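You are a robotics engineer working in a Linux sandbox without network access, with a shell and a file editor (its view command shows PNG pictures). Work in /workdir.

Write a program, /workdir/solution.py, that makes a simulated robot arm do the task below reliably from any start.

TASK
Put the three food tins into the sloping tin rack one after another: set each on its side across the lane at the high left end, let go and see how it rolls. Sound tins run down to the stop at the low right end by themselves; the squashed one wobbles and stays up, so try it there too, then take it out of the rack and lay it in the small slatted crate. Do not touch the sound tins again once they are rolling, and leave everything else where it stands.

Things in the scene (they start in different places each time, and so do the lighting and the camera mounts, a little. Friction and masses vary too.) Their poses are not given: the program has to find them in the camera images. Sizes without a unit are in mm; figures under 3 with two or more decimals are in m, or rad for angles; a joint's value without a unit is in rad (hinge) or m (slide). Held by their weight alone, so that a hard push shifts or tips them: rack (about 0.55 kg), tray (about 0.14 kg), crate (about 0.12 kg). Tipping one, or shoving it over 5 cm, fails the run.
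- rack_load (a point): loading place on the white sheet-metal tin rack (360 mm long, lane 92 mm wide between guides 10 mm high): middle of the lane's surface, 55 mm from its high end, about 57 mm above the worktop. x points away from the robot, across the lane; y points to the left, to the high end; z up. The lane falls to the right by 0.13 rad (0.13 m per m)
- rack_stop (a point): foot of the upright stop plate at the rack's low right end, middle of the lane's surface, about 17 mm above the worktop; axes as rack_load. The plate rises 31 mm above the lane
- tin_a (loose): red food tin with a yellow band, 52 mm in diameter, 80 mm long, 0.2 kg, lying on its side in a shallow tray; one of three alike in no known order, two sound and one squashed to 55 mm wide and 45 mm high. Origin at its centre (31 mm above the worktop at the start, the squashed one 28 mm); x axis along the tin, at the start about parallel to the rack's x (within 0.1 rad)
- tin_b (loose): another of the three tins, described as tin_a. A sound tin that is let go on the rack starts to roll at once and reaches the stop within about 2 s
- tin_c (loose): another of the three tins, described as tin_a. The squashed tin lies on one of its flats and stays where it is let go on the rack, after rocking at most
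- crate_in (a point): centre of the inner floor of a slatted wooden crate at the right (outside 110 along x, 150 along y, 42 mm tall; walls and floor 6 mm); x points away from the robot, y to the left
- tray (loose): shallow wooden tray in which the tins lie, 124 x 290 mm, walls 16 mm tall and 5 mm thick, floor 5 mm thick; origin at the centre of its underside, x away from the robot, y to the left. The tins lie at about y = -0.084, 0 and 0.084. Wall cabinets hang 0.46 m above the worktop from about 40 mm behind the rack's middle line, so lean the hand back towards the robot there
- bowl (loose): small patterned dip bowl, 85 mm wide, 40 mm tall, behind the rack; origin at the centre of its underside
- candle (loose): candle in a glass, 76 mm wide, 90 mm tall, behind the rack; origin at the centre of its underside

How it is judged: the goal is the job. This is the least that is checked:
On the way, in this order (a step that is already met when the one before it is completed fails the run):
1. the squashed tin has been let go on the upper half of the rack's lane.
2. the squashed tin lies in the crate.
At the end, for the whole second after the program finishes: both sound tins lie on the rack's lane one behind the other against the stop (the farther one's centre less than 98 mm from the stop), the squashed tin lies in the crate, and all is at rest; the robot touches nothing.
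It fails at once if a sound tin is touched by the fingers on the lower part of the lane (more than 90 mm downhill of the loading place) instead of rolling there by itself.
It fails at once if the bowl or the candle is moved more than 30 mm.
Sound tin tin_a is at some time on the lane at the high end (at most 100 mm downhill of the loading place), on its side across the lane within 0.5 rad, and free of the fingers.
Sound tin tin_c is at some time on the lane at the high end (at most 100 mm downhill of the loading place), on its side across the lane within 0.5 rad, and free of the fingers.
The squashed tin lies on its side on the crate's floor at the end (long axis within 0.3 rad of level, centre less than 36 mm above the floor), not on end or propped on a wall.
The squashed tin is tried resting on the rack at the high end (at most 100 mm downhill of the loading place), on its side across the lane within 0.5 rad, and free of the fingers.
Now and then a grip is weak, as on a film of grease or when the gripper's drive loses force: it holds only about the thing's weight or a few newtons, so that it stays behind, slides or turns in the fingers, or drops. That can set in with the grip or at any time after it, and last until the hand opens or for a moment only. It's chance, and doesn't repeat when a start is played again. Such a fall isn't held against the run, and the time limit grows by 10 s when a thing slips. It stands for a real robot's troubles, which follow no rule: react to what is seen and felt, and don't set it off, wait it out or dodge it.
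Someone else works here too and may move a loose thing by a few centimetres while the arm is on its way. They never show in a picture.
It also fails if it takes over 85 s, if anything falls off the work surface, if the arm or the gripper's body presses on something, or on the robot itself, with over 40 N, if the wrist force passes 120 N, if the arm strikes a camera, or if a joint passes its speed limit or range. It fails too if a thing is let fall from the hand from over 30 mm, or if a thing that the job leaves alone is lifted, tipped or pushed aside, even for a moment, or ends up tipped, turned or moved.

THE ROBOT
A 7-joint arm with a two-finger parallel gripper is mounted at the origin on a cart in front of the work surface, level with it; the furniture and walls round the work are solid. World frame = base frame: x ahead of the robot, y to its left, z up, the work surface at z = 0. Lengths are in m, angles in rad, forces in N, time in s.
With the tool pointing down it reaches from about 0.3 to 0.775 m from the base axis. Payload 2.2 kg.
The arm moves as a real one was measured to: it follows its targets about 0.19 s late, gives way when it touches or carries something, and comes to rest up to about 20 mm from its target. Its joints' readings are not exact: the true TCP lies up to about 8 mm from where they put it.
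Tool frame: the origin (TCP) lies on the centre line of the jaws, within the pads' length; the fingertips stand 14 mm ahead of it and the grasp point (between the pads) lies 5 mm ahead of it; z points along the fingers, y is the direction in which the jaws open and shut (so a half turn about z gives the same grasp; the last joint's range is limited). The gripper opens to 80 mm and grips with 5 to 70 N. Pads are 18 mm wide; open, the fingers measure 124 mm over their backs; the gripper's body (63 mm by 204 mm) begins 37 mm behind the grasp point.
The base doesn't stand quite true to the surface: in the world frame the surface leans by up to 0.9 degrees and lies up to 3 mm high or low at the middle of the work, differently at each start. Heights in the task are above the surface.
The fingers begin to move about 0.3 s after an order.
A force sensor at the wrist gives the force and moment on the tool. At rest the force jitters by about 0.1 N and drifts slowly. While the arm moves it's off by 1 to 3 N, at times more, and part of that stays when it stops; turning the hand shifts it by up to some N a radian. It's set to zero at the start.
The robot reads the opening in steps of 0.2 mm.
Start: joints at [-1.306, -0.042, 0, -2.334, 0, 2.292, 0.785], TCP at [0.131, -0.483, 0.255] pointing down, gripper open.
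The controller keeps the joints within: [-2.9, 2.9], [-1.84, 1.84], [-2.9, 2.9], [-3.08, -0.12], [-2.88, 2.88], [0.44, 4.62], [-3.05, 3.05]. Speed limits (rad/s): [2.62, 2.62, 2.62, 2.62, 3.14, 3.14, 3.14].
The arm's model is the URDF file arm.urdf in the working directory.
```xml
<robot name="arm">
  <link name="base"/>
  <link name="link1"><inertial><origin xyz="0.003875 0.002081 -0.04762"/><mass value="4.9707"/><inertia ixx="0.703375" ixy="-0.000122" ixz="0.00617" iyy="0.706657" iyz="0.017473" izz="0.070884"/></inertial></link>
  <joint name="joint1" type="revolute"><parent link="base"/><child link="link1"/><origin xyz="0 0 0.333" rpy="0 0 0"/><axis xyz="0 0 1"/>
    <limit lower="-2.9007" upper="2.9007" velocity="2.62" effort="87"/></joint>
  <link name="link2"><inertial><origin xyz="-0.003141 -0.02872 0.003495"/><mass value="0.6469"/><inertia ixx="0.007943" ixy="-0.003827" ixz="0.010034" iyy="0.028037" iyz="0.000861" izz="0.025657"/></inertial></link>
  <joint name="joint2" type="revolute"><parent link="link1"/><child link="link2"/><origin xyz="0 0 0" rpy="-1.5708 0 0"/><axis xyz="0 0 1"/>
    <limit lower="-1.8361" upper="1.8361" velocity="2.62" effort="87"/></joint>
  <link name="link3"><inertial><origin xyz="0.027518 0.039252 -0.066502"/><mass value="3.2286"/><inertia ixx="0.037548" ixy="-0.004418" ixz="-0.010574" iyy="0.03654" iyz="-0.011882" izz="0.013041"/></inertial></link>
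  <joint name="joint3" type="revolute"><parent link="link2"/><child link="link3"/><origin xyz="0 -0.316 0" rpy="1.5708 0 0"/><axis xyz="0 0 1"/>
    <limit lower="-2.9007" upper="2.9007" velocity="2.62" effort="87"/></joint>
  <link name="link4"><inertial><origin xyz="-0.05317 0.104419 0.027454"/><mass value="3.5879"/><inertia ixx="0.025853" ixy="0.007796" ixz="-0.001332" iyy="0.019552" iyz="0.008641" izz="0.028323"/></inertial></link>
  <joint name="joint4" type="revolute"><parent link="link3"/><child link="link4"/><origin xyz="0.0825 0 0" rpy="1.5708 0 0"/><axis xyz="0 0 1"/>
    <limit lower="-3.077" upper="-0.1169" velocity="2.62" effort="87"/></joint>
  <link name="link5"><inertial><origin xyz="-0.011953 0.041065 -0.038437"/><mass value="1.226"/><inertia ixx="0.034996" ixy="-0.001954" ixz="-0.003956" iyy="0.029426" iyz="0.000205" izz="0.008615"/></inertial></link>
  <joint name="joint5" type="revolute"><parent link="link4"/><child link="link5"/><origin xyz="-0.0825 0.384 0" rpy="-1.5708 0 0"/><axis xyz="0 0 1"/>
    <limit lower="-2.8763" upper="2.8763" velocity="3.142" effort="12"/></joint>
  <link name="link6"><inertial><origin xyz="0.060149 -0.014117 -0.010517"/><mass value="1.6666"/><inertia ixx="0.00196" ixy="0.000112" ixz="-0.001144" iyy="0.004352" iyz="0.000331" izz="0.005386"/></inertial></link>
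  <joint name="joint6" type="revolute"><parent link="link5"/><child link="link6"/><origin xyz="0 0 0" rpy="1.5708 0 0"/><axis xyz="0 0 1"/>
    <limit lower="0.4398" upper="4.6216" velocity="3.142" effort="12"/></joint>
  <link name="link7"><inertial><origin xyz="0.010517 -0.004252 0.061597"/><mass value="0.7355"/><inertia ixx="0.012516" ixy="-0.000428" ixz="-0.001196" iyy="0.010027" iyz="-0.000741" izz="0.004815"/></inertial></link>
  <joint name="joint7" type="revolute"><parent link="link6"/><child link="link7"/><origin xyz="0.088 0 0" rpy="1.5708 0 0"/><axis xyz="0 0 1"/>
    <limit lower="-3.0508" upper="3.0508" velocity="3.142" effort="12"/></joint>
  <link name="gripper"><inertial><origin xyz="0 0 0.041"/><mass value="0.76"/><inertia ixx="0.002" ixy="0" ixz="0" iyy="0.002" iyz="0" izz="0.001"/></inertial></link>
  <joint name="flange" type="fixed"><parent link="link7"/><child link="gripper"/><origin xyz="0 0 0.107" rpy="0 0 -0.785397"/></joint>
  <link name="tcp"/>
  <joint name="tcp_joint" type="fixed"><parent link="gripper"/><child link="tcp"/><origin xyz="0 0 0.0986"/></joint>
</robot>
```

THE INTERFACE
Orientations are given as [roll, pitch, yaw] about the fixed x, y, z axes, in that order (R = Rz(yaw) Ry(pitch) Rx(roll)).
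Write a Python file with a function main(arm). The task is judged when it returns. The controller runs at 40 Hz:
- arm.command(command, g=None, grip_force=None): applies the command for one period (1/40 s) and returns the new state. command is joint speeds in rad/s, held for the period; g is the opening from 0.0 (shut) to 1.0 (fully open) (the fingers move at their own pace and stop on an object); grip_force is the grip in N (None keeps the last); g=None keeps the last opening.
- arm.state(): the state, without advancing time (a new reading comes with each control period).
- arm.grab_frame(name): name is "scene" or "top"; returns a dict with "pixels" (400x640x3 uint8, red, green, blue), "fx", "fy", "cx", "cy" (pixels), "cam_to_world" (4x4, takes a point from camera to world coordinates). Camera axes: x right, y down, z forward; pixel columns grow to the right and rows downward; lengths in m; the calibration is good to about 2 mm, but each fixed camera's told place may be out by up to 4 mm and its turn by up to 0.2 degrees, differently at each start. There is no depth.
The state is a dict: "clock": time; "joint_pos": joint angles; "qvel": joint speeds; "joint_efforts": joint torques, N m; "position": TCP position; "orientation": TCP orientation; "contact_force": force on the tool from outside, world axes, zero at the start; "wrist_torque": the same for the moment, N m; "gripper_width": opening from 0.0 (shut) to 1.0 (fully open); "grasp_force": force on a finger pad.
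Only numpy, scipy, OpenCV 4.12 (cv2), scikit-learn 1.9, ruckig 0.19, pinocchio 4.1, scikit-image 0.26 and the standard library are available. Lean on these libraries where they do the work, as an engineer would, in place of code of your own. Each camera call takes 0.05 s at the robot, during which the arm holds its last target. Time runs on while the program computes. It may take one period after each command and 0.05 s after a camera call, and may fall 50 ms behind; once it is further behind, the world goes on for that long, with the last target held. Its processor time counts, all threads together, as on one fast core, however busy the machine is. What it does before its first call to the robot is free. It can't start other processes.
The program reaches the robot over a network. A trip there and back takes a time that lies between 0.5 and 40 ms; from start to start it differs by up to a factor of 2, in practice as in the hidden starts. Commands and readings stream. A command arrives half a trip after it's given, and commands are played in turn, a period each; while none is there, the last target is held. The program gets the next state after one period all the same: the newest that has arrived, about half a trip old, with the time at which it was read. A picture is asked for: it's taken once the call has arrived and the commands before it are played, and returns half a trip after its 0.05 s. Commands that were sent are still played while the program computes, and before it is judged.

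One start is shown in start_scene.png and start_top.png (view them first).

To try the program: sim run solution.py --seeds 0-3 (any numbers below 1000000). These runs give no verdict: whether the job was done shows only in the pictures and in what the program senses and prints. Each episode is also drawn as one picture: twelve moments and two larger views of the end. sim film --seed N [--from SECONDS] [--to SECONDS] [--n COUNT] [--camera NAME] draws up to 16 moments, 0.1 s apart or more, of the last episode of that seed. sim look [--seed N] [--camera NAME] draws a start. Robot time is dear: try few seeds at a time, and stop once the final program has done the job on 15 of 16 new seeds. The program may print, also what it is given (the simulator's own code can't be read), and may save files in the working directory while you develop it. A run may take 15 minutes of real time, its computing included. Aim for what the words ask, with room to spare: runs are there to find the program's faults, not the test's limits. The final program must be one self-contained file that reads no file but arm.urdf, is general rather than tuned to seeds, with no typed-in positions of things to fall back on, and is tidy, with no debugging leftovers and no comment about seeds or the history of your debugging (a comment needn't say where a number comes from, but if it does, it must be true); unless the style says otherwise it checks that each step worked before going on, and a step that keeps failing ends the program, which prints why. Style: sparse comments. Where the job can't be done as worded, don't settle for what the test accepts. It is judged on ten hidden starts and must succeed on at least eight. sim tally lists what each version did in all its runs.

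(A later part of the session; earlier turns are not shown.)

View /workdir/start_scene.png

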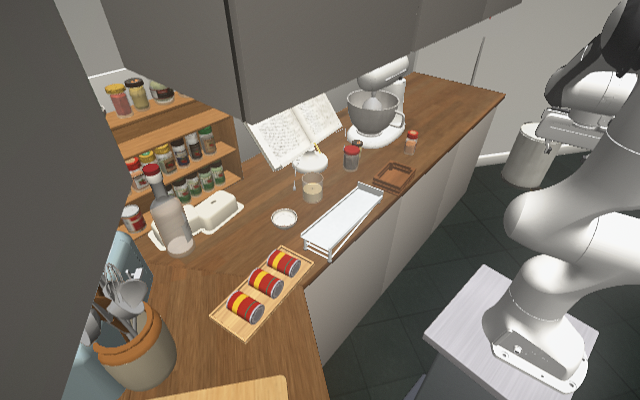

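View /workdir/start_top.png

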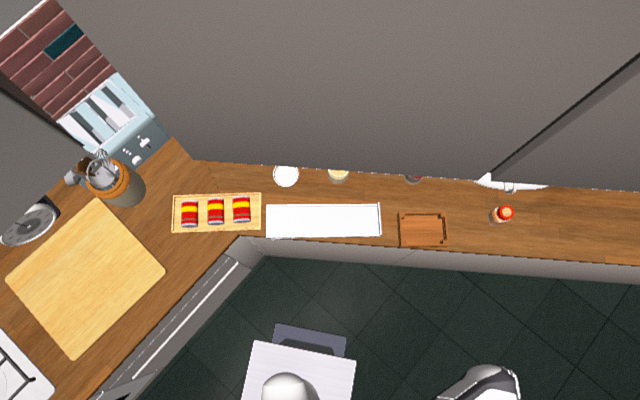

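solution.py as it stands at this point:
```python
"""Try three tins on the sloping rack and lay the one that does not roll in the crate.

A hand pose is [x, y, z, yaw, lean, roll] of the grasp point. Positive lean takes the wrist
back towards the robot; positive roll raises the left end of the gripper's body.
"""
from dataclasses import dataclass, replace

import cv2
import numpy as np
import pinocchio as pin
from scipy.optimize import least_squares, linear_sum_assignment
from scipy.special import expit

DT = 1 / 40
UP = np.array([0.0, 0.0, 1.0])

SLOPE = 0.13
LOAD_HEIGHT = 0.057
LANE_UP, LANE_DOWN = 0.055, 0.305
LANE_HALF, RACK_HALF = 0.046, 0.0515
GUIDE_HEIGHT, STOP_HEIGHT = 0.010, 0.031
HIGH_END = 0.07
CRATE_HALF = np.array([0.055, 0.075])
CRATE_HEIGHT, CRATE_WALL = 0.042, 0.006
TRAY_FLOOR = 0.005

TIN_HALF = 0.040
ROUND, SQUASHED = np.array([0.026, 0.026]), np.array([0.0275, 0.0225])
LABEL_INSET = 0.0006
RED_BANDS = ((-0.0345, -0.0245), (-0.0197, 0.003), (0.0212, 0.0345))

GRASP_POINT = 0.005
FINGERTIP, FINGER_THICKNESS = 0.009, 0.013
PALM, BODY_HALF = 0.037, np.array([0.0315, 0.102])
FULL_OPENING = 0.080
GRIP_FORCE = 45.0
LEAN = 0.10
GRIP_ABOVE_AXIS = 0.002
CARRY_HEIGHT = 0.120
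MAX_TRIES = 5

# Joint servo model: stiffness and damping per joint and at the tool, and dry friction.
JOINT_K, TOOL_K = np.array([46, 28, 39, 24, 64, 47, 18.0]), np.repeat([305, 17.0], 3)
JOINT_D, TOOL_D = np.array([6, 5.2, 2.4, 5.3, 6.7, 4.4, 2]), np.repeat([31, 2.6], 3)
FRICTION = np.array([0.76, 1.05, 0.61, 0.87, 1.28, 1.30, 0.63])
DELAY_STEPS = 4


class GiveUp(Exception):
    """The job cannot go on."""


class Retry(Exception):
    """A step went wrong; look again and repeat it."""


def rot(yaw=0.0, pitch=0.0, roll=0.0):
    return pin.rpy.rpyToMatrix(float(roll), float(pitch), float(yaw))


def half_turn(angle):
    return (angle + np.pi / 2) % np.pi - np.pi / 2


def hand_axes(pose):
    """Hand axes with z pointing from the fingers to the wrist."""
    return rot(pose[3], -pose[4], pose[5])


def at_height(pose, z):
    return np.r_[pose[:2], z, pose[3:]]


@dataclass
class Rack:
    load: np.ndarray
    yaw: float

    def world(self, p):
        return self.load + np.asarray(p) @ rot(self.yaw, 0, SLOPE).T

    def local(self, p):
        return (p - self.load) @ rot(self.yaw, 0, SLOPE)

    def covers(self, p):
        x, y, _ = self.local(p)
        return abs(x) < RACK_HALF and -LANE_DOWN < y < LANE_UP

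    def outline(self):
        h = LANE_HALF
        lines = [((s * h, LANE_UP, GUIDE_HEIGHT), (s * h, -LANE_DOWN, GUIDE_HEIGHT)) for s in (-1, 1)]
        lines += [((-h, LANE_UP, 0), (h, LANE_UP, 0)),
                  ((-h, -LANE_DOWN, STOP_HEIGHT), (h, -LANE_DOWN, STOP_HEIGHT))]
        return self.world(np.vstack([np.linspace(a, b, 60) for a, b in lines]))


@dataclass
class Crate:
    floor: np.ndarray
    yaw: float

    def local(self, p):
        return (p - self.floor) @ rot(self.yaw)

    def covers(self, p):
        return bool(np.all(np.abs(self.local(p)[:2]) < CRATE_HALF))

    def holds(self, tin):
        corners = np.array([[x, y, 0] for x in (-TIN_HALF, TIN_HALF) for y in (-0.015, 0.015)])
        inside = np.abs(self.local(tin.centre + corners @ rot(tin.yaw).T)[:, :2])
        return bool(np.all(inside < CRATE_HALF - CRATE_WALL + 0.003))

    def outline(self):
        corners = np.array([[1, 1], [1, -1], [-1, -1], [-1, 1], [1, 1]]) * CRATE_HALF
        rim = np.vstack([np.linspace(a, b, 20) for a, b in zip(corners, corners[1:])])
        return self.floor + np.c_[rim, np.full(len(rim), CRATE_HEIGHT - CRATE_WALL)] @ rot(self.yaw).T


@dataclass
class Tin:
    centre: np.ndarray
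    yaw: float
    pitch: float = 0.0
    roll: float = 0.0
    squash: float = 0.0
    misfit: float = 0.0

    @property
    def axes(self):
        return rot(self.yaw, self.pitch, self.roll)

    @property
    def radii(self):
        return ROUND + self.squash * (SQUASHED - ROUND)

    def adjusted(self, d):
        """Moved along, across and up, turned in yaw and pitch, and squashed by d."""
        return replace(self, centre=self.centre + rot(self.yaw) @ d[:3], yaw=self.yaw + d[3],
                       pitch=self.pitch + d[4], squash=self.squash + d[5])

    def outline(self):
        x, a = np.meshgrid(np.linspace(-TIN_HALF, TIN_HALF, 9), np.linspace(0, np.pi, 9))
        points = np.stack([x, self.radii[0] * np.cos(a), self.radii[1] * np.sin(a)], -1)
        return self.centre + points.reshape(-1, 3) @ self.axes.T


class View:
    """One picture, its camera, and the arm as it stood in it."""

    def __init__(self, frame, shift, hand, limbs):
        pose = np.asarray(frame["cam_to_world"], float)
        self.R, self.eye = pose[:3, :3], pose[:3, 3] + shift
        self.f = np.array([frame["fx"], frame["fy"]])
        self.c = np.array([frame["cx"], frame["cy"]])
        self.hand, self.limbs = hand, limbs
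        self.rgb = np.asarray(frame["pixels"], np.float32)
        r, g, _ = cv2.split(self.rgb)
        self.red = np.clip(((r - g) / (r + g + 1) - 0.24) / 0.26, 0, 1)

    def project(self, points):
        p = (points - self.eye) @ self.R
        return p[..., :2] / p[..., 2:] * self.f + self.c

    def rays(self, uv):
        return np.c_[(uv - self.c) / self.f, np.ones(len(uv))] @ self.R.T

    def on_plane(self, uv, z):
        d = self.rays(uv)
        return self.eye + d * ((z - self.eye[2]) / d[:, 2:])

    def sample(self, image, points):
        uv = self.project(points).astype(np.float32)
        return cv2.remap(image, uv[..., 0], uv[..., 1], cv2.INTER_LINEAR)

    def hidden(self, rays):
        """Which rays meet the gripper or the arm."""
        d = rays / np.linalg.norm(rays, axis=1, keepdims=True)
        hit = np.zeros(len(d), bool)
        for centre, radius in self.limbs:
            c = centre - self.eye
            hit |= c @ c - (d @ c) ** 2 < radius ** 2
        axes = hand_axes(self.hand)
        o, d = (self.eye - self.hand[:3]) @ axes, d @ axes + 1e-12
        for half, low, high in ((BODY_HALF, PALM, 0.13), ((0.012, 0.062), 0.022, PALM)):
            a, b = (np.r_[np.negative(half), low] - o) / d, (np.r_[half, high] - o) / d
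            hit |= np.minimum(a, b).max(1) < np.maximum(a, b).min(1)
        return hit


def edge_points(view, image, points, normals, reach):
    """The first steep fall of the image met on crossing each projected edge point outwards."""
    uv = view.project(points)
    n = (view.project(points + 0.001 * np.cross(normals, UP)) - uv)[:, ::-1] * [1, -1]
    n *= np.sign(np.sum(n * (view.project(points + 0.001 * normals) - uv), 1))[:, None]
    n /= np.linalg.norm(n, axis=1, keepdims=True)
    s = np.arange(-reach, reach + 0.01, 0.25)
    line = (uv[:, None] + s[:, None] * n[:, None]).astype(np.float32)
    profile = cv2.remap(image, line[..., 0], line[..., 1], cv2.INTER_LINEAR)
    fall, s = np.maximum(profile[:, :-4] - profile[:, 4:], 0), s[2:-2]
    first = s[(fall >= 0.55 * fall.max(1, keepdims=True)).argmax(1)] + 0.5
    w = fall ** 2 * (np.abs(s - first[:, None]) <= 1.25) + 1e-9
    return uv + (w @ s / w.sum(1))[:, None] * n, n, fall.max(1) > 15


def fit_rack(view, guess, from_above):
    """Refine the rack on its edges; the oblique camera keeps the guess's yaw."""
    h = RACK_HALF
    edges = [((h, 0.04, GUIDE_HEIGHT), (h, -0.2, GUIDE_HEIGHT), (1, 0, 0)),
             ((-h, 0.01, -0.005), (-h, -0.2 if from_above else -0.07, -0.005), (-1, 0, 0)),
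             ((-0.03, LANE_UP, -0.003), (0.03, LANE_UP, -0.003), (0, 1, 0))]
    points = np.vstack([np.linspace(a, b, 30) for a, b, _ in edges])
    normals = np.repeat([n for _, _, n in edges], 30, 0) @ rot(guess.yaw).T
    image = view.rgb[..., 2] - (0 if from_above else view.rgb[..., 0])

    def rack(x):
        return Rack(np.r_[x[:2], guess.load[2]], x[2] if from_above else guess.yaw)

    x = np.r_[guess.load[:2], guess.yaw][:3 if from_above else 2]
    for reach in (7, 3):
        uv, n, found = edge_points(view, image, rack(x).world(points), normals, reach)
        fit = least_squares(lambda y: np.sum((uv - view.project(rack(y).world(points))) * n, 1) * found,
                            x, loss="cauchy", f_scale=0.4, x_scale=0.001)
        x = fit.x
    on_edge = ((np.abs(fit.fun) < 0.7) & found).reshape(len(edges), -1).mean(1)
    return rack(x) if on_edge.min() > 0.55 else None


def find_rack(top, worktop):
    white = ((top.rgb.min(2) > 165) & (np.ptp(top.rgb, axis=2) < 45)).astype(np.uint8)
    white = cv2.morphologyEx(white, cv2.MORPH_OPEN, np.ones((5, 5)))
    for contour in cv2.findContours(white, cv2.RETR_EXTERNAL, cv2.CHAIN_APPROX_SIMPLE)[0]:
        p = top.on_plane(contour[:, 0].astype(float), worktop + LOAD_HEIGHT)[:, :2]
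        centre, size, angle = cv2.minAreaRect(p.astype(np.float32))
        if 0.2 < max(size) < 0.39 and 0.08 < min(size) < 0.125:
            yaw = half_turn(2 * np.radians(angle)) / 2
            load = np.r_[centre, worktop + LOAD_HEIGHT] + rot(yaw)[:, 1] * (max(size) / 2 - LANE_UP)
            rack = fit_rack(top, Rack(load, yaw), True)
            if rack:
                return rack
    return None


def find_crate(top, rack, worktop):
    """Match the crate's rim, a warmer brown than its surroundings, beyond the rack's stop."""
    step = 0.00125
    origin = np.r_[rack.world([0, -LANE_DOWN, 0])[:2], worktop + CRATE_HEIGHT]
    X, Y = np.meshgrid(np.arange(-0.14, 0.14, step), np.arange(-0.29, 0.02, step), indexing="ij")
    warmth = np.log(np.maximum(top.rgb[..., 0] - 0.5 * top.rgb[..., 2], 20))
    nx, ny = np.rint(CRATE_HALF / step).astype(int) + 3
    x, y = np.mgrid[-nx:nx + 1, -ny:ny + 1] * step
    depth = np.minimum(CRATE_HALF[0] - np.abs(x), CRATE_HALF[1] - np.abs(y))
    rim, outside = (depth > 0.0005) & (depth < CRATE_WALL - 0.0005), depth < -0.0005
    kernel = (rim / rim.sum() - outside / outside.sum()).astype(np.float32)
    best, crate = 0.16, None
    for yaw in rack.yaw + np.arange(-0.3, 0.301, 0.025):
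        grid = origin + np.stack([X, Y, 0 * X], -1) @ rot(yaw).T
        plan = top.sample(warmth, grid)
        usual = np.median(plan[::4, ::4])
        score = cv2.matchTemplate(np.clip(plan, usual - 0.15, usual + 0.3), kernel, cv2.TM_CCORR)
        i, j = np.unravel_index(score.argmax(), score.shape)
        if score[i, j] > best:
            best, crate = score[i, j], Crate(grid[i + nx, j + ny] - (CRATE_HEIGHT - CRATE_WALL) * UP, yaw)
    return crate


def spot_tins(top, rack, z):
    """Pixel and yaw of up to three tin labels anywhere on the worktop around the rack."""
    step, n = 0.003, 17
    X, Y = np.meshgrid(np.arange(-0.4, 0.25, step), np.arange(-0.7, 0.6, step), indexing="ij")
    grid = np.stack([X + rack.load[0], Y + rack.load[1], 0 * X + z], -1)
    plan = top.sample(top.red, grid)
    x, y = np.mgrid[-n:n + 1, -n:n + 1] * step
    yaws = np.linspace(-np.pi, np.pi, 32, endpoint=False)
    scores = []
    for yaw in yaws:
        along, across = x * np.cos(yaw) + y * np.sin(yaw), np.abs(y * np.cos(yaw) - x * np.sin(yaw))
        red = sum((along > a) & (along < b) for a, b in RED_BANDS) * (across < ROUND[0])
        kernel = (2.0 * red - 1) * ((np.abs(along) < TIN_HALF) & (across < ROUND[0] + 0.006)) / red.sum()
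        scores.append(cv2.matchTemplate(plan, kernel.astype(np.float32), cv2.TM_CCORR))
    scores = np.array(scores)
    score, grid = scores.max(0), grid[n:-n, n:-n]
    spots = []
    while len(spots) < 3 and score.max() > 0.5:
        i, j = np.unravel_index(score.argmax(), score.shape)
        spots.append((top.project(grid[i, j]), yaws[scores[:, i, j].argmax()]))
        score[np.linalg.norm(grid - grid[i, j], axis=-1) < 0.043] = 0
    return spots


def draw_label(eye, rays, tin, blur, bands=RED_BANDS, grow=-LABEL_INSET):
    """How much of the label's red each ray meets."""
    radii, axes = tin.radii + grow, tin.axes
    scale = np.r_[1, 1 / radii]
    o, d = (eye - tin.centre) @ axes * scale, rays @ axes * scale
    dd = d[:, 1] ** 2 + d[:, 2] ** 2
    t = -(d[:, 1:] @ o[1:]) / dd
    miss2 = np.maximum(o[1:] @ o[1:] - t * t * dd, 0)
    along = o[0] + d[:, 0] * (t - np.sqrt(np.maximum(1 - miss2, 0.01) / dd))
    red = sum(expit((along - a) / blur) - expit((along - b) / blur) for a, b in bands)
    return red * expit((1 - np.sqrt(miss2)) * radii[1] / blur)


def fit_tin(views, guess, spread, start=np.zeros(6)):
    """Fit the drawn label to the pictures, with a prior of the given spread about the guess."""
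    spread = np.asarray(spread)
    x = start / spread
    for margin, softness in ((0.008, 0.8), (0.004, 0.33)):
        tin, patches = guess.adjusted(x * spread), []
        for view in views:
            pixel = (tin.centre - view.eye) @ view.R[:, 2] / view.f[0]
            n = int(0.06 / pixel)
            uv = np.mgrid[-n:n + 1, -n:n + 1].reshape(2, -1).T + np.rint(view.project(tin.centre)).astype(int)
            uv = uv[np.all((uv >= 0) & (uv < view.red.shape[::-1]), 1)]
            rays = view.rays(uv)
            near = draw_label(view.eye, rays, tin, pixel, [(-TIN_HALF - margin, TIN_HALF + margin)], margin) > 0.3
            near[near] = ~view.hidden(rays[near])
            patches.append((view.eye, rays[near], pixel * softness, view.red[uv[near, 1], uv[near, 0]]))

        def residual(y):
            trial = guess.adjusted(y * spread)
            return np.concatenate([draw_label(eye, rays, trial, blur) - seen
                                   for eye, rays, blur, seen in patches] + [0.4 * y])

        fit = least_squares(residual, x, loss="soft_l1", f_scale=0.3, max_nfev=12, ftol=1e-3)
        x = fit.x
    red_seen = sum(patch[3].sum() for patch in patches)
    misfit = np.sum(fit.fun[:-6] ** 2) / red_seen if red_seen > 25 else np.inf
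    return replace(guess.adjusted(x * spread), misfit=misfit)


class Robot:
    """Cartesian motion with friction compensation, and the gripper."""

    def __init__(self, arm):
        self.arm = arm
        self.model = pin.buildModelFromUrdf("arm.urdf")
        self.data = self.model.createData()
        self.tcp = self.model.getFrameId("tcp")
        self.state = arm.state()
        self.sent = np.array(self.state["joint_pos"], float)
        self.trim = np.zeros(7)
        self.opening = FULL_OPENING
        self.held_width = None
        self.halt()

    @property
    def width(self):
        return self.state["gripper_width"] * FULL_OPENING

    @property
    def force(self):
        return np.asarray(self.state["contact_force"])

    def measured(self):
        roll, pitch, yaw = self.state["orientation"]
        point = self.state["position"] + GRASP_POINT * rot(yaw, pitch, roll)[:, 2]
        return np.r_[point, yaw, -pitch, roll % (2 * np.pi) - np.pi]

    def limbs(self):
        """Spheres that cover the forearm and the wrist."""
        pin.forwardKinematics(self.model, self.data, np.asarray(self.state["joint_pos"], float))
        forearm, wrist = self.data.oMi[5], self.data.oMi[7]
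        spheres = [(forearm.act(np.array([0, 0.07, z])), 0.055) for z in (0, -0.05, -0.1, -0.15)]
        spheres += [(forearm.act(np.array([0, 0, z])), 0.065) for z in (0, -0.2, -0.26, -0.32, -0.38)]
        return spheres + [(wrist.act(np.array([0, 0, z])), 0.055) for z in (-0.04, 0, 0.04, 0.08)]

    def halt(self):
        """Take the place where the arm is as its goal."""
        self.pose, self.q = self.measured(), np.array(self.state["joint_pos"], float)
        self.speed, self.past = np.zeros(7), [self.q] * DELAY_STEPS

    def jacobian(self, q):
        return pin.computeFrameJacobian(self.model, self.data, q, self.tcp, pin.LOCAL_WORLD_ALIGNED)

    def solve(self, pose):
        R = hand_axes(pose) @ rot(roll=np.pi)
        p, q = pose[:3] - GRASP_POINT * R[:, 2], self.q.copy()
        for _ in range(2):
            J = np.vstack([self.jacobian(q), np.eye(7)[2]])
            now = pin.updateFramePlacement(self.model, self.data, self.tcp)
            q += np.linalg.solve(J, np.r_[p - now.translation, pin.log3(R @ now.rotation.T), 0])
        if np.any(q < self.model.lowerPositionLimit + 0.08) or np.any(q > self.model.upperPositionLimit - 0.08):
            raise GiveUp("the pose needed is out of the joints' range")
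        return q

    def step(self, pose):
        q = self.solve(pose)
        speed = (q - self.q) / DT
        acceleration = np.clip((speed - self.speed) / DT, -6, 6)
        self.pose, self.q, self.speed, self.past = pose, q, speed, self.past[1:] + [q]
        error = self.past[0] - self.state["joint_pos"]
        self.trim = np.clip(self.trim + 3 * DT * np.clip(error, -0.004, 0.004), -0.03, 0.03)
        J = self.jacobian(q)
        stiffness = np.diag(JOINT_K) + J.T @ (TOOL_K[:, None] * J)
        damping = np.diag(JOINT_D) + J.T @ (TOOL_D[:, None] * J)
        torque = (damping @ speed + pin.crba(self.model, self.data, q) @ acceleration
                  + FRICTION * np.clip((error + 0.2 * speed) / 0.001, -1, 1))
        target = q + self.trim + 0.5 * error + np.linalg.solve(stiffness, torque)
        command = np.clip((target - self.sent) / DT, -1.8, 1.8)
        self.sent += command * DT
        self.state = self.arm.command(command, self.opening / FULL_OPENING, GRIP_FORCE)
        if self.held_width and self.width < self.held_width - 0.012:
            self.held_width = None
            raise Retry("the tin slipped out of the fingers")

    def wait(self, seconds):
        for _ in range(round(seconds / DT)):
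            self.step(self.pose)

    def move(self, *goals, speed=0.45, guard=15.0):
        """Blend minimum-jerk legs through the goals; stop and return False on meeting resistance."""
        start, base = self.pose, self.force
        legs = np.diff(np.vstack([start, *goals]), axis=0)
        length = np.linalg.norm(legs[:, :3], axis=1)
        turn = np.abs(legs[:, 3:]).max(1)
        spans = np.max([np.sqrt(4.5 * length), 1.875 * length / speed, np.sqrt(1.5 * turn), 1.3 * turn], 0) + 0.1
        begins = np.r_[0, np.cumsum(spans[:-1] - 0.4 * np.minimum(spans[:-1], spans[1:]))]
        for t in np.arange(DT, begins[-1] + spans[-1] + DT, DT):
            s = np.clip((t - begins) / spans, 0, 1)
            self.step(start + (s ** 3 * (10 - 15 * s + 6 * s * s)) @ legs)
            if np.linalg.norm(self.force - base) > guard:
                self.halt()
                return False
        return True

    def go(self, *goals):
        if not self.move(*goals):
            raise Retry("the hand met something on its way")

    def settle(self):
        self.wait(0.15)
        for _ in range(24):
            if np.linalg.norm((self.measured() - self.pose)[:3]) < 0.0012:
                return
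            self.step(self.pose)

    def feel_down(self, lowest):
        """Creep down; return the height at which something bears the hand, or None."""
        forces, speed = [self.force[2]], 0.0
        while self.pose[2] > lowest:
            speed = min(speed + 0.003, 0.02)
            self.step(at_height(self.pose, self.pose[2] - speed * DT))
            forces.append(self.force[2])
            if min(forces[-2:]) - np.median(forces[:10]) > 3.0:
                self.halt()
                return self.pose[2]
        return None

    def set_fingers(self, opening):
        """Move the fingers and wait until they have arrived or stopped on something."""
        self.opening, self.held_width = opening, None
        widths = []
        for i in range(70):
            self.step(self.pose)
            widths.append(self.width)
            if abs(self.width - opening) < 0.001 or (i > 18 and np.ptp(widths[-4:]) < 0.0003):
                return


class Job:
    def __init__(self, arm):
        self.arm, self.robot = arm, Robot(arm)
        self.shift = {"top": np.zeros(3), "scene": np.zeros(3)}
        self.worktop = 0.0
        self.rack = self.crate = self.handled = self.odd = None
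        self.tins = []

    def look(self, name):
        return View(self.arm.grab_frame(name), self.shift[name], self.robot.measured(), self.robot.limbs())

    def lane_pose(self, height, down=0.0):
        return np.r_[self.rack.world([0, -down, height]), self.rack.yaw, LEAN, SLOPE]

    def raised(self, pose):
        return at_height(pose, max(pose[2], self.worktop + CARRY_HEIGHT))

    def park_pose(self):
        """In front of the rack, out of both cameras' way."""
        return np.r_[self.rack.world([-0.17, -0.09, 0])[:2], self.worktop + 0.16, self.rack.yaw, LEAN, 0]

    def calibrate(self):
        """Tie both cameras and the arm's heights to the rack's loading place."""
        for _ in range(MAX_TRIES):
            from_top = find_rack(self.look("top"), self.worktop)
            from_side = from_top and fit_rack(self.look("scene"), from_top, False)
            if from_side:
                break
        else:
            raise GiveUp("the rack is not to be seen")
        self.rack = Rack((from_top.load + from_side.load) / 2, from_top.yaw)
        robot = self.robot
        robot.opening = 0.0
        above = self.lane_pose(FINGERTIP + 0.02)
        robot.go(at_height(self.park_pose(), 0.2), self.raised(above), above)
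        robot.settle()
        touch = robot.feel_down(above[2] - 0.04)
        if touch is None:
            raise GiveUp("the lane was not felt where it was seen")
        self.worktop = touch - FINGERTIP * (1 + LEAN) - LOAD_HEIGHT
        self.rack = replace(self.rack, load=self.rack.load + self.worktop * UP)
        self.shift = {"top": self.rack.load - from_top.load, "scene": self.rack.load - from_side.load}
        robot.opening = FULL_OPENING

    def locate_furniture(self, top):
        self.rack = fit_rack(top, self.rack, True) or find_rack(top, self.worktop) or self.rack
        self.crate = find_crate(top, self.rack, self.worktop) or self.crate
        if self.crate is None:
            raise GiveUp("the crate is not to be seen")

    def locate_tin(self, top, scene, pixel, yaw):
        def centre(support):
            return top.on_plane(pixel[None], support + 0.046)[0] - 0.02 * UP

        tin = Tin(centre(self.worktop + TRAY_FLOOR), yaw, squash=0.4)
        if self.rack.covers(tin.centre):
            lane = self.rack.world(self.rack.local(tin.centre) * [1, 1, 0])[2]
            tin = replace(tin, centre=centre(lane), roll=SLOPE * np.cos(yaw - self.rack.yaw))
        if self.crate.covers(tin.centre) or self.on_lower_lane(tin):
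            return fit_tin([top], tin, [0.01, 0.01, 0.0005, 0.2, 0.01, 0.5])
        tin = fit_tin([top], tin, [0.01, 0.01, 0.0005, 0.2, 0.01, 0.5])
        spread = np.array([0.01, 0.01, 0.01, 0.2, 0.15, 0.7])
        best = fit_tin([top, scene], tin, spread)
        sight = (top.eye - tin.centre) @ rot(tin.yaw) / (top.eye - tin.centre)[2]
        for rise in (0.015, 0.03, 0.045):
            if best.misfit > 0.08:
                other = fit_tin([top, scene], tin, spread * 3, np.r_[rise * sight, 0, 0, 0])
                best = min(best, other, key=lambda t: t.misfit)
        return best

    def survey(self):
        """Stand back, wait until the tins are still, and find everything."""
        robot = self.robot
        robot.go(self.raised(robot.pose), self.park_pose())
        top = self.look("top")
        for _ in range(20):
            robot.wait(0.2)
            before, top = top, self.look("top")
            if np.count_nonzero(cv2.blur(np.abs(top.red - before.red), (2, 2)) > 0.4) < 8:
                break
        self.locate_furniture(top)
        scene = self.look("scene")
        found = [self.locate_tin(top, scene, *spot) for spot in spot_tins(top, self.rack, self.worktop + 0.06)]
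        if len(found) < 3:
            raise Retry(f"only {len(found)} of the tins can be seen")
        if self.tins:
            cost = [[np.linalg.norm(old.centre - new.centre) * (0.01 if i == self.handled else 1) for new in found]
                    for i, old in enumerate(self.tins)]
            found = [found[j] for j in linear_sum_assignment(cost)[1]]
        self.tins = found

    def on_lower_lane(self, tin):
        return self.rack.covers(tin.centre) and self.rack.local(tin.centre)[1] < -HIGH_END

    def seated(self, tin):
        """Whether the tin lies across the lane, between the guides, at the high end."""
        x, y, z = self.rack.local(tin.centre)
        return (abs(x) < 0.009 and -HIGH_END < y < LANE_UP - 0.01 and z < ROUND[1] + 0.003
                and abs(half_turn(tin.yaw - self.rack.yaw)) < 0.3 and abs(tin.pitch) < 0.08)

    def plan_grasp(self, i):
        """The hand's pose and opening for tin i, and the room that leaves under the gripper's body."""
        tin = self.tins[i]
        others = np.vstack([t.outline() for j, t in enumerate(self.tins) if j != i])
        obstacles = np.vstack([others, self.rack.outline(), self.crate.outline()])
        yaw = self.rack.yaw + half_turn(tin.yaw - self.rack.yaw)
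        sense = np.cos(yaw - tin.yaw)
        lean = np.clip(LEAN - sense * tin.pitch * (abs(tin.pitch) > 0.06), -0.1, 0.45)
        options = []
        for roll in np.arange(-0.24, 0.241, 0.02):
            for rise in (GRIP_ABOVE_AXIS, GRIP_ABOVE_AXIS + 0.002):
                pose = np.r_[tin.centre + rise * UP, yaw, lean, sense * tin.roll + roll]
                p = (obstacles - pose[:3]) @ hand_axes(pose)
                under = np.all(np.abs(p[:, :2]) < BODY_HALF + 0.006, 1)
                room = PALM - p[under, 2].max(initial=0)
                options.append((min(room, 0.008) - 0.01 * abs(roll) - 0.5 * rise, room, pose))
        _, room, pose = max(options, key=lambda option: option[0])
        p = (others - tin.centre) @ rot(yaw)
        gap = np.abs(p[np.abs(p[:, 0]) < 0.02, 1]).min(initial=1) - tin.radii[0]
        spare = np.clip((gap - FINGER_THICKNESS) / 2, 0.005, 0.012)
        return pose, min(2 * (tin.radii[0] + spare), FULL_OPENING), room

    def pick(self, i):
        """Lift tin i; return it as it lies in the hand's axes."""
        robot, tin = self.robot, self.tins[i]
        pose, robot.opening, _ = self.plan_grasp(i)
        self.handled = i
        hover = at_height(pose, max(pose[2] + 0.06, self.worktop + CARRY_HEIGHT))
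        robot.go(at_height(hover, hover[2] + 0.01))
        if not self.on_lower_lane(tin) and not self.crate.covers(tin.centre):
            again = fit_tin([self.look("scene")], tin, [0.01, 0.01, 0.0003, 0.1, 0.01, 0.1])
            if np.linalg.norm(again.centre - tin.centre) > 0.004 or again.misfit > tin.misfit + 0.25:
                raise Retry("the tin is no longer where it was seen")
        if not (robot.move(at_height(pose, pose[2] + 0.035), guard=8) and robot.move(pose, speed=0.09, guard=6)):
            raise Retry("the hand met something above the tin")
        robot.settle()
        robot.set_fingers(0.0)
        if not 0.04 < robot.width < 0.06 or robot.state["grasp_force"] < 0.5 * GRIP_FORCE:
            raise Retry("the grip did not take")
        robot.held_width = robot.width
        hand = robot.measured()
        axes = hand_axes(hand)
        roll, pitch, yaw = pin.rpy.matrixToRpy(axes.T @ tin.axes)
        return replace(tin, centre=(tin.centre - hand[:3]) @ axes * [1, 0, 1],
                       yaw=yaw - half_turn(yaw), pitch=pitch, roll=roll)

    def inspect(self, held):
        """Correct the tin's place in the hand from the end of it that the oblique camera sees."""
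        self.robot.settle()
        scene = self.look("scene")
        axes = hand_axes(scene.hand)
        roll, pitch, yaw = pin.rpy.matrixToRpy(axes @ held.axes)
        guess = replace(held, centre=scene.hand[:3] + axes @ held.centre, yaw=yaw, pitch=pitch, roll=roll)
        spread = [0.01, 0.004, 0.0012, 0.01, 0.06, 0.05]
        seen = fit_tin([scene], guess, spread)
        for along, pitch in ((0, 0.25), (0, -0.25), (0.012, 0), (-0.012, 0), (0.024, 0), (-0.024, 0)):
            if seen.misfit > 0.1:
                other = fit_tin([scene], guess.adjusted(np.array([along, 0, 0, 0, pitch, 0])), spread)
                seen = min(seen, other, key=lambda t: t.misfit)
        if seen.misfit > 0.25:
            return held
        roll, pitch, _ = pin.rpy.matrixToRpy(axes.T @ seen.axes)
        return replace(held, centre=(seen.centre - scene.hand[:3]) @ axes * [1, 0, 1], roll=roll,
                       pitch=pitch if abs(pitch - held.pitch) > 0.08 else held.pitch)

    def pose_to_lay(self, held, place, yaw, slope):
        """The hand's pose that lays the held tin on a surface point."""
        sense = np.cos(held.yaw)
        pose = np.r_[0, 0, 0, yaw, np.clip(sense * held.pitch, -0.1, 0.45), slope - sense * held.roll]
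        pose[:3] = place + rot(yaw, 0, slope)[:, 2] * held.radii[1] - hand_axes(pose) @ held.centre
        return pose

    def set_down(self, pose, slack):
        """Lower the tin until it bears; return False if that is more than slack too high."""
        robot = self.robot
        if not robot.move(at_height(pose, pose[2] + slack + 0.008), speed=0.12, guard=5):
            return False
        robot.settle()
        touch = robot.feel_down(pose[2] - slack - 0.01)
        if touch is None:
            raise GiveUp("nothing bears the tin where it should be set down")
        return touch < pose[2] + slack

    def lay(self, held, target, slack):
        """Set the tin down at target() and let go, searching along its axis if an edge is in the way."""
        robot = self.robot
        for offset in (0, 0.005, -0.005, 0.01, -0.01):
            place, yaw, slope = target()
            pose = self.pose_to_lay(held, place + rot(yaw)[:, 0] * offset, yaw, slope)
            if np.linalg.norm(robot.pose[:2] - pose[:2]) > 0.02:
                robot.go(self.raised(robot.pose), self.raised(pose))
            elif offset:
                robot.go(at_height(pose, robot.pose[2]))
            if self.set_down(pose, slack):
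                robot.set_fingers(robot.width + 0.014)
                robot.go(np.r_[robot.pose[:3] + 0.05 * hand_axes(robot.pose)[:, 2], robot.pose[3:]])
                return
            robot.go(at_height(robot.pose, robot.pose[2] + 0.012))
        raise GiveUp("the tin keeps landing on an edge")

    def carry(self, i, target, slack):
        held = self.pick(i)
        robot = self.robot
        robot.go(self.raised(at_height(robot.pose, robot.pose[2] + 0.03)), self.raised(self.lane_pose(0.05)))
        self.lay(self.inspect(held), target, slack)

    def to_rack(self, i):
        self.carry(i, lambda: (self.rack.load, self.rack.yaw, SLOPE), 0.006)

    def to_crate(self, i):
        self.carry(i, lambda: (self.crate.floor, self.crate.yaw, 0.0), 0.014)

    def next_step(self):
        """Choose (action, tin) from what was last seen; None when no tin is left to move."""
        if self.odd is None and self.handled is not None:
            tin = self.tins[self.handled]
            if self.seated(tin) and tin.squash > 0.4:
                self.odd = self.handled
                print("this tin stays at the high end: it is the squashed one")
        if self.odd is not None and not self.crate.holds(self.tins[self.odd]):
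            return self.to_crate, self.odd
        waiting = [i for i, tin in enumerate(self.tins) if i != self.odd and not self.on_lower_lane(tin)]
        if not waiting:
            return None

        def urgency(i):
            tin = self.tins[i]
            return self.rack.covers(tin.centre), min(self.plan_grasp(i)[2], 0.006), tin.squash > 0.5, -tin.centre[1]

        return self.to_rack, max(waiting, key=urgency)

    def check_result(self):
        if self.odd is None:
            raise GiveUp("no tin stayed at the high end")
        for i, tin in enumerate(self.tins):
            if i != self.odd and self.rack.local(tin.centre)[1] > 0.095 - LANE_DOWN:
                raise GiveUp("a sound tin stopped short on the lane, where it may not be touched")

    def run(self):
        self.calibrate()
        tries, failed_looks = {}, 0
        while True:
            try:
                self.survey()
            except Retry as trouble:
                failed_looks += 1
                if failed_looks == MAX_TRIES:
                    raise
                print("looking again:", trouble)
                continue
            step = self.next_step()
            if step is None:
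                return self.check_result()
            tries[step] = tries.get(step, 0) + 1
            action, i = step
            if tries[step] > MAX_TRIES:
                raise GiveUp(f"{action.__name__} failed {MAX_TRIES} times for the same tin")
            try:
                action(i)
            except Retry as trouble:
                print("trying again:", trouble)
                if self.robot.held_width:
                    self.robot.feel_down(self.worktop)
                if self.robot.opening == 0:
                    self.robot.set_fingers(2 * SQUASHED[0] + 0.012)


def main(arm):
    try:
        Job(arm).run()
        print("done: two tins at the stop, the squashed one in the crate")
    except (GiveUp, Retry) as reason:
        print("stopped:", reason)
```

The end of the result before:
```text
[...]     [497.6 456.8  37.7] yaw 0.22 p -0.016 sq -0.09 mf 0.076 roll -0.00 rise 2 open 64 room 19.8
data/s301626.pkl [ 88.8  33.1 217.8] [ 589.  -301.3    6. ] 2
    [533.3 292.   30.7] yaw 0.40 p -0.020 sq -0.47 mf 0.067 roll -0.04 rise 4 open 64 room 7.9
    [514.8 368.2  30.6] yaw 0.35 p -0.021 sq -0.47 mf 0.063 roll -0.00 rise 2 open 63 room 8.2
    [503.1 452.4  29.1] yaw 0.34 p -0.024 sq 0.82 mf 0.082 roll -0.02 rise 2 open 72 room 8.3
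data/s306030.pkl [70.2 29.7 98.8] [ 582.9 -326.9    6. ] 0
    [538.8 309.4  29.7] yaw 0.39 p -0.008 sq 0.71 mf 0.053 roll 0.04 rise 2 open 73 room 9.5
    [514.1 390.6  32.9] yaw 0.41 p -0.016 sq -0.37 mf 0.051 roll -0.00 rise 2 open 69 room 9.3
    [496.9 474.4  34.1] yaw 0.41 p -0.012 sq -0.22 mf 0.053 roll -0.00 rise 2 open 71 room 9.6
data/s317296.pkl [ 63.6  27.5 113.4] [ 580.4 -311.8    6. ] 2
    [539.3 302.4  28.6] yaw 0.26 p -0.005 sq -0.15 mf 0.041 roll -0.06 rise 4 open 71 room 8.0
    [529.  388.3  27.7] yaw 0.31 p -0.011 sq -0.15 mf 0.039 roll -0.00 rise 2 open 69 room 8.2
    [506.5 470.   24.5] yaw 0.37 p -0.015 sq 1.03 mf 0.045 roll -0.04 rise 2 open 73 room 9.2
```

```bash
cd /workdir; python3 - <<'E'
s=open('solution.py').read()
s=s.replace('''    @property
    def radii(self):
        return ROUND + self.squash * (SQUASHED - ROUND)
''','''    @property
    def looks_squashed(self):
        return self.squash > 0.35

    @property
    def radii(self):
        return SQUASHED if self.looks_squashed else ROUND
''').replace("radii, axes = tin.radii + grow, tin.axes","radii, axes = ROUND + tin.squash * (SQUASHED - ROUND) + grow, tin.axes").replace("tin.squash > 0.4","tin.looks_squashed").replace("tin.squash > 0.5","tin.looks_squashed")
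open('solution.py','w').write(s)
E
cat > hooks.py <<'E'

import pickle as _pk
np.set_printoptions(precision=1,suppress=True,linewidth=200)
_L,_F=[],[]
def _d(t): return f"{t.centre*1000} y{t.yaw:.2f} p{t.pitch:.3f} r{t.roll:.2f} sq{t.squash:.2f} mf{t.misfit:.3f}"
def _wrap(cls,name,after):
    f=getattr(cls,name)
    def g(self,*a,**k):
        r=f(self,*a,**k); after(self,r,*a); return r
    setattr(cls,name,g)
def _p(r,*a): print('%5.1f'%r.state['clock'],*a)
def _log(r,_,*a):
    s=r.state; _L.append(np.r_[s['clock'],r.pose,r.measured(),s['contact_force'],s['wrist_torque'],r.width,s['grasp_force'],r.sent,s['joint_pos']])
_wrap(Robot,'step',_log)
_wrap(Job,'look',lambda j,v,n:_F.append((j.robot.state['clock'],n,v.rgb.astype(np.uint8),v.R,v.eye,v.f,v.c,v.hand,v.limbs)))
_wrap(Job,'calibrate',lambda j,r:_p(j.robot,'worktop %.1f'%(j.worktop*1000),j.shift['top']*1000,j.shift['scene']*1000))
def _sv(j,r):
    _p(j.robot,'survey rack',j.rack.load*1000,'%.3f'%j.rack.yaw,'crate',j.crate.floor*1000)
    for i,t in enumerate(j.tins):
        if j.handled is None or i==j.handled: print('       ',i,_d(t),'lane' if j.rack.covers(t.centre) else 'crate' if j.crate.covers(t.centre) else '',(j.crate if j.crate.covers(t.centre) else j.rack).local(t.centre)*1000)
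_wrap(Job,'survey',_sv)
_wrap(Job,'pick',lambda j,h,i:_p(j.robot,'picked',i,'w %.1f F %.0f'%(j.robot.width*1000,j.robot.state['grasp_force']),_d(h)))
_ft=fit_tin
def fit_tin(views,guess,spread,*a):
    r=_ft(views,guess,spread,*a)
    if len(views)==1 and views[0].eye[2]<1: print('        scene fit',(r.centre-guess.centre)@rot(guess.yaw)*1000,'dp %.3f mf %.3f'%(r.pitch-guess.pitch,r.misfit))
    return r
_sd=Job.set_down
def _sd2(j,pose,slack):
    r=_sd(j,pose,slack); _p(j.robot,'set_down',r,(j.robot.measured()-pose)[:3]@rot(pose[3])*1000,'lane',j.rack.local(j.robot.measured()[:3])*1000); return r
Job.set_down=_sd2
_main=main
def main(arm):
    k=int(abs(arm.grab_frame('top')['cam_to_world'][0][3])*1e6); print('id',k)
    try: _main(arm)
    finally: print('clock',arm.state()['clock']); _pk.dump((_F,np.array(_L)),open(f'data/r{k}.pkl','wb'))
E
cat solution.py hooks.py > dev.py; sim run dev.py --seeds 0
```

```text
seed 0: stopped at 76.53 s: the program stopped with an error, or used up its computing time (76.53 s, 0.56 s of it while the program computed)
  peaks (forces smoothed over 0.04 s; joint_speed as a share of its limit): {'wrist_N': 5.33, 'joint_speed': 0.49}
  printed:
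    Traceback (most recent call last):
      File "/workdir/dev.py", line 772, in main
        finally: print('clock',arm.state()['clock']); _pk.dump((_F,np.array(_L)),open(f'data/r{k}.pkl','wb'))
                                                      ~~~~~~~~^^^^^^^^^^^^^^^^^^^^^^^^^^^^^^^^^^^^^^^^^^^^^^^
    OSError: [Errno 27] File too large
    id 302162
      4.8 worktop 5.6 [-3.7 -2.5  5.6] [3.7 2.5 5.6]
     11.3 survey rack [526.3 116.5  62.6] 0.194 crate [ 584.7 -289.7   11.6]
            0 [496.9 464.6  41.6] y0.24 p-0.008 r0.00 sq-0.11 mf0.056  [ 38.3 341.6 -65.8]
            1 [543.  300.6  36.3] y0.27 p-0.012 r0.00 sq0.77 mf0.052  [ 51.9 172.5 -49.1]
            2 [526.3 387.4  39.5] y0.32 p-0.020 r0.00 sq-0.26 mf0.057  [ 52.2 260.6 -57.3]
            scene fit [ 0.6  0.4 -0. ] dp 0.000 mf 0.029
     15.6 picked 1 w 54.6 F 45 [-0.6 -0.  -2.2] y0.00 p0.088 r-0.02 sq0.77 mf0.052
            scene fit [ 2.6 -3.7  0.1] dp -0.062 mf 0.097
     19.7 set_down True [ 1.1 -0.3  1.2] lane [-1.1 -0.2 25.4]
     27.0 survey rack [526.2 116.5  62.6] 0.194 crate [ 584.9 -289.7   11.6]
            1 [525.1 112.9  85.8] y0.20 p-0.017 r0.13 sq0.71 mf0.068 lane [-1.8 -0.3 23.5]
    this tin stays at the high end: it is the squashed one
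            scene fit [ 1. -0. -0.] dp -0.001 mf 0.087
     30.6 picked 1 w 54.6 F 45 [-1.2 -0.  -2.8] y0.00 p0.085 r-0.00 sq0.71 mf0.068
            scene fit [ 4.1 -5.   0.1] dp -0.064 mf 0.103
            scene fit [ 4.1 -5.   0.1] dp -0.311 mf 0.103
            scene fit [ 5.1 -6.1  0.1] dp 0.156 mf 0.103
            scene fit [-7.7 -5.4  0.1] dp -0.068 mf 0.102
            scene fit [16.1 -5.   0.1] dp -0.063 mf 0.103
            scene fit [-4.8 -4.8  0.2] dp -0.030 mf inf
            scene fit [28.1 -4.9  0.2] dp -0.062 mf 0.103
     36.7 set_down True [ 0.8 -0.9 -0.7] lane [ -23.4 -410.9   26.5]
     44.7 survey rack [526.3 116.5  62.6] 0.194 crate [ 584.8 -289.7   11.6]
            1 [ 579.9 -289.9   36.6] y0.26 p0.000 r0.00 sq1.40 mf0.042 crate [-4.8  1.  25. ]
            scene fit [ 0.7  0.1 -0. ] dp -0.002 mf 0.034
     49.3 picked 2 w 51.2 F 45 [-1.3 -0.  -2.7] y0.00 p0.082 r-0.00 sq-0.28 mf0.057
            scene fit [ 4.7 -9.1  0.1] dp -0.103 mf 0.136
            scene fit [ 4.7 -9.1  0.1] dp -0.352 mf 0.136
            scene fit [ 5.3 -9.6  0.1] dp 0.127 mf 0.134
            scene fit [ 6.7 -6.9  0.3] dp -0.035 mf inf
            scene fit [16.6 -9.   0.2] dp -0.102 mf 0.136
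            scene fit [-4.3 -8.5  0.2] dp -0.057 mf inf
            scene fit [28.6 -9.   0.2] dp -0.102 mf 0.136
     53.1 set_down True [ 1.  -0.2  4.7] lane [-3.   0.5 32.7]
     60.4 survey rack [527.  111.1  62.6] 0.197 crate [ 584.1 -289.1   11.6]
            2 [ 573.  -156.    53.3] y0.43 p0.042 r0.13 sq-0.86 mf0.055 lane [  -7.3 -269.9   25.9]
            scene fit [ 0.5  0.2 -0. ] dp -0.001 mf 0.025
     65.3 picked 0 w 51.0 F 45 [-1.3 -0.  -3.1] y0.00 p0.095 r-0.00 sq-0.13 mf0.056
            scene fit [ 3.9 -6.8  0.1] dp -0.110 mf 0.145
            scene fit [ 4.  -7.   0.1] dp -0.362 mf 0.145
            scene fit [ 4.8 -8.2  0.1] dp 0.114 mf 0.144
            scene fit [ 6.2 -6.3  0.3] dp -0.029 mf inf
            scene fit [15.9 -6.8  0.1] dp -0.109 mf 0.145
            scene fit [-5.3 -6.9  0.2] dp -0.043 mf inf
            scene fit [27.3 -5.5  0.1] dp -0.096 mf 0.146
     69.1 set_down True [-0.4 -0.3  6. ] lane [-3.8  0.5 34.5]
     76.3 survey rack [527.4 108.5  62.6] 0.197 crate [ 585.1 -289.    11.6]
            0 [ 570.5 -121.3   59.2] y0.15 p0.141 r0.13 sq2.80 mf0.122 lane [  -2.7 -232.3   27. ]
    done: two tins at the stop, the squashed one in the crate
    clock 76.5333
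seed 0 drawn, picture: /workdir/pics/film_14_0.png
1 run
```

View /workdir/pics/film_14_0.png

```bash
cd /workdir; ls -la data/r*; sim film --seed 0 --from 52 --to 57 --n 16
```

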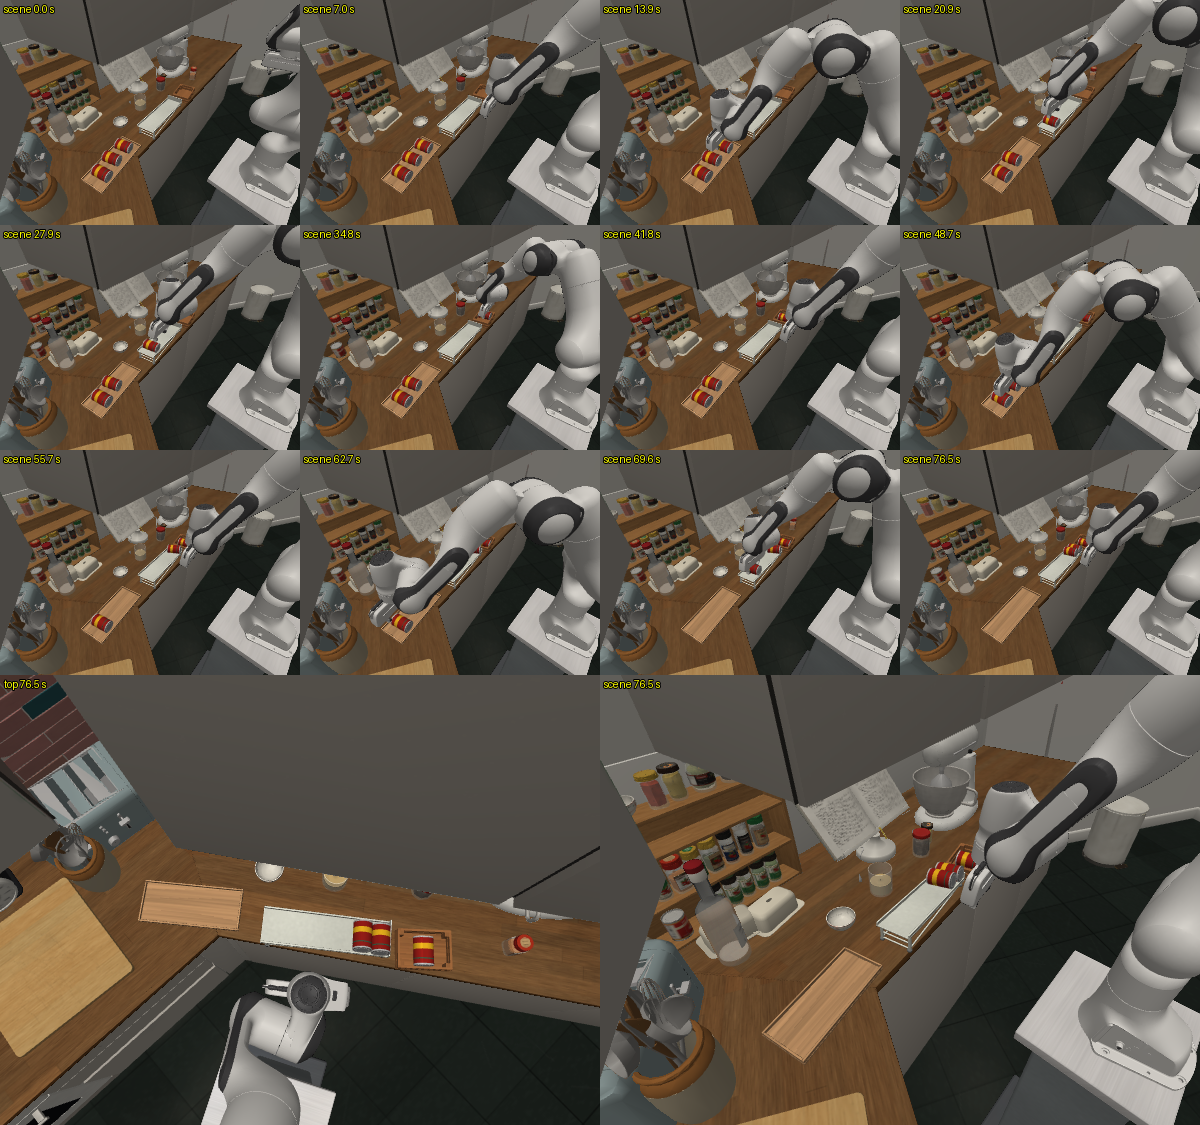

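```text
-rw-r--r-- 1 agent agent 67108864 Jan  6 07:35 data/r302162.pkl
picture: /workdir/pics/part_0_0.png
```

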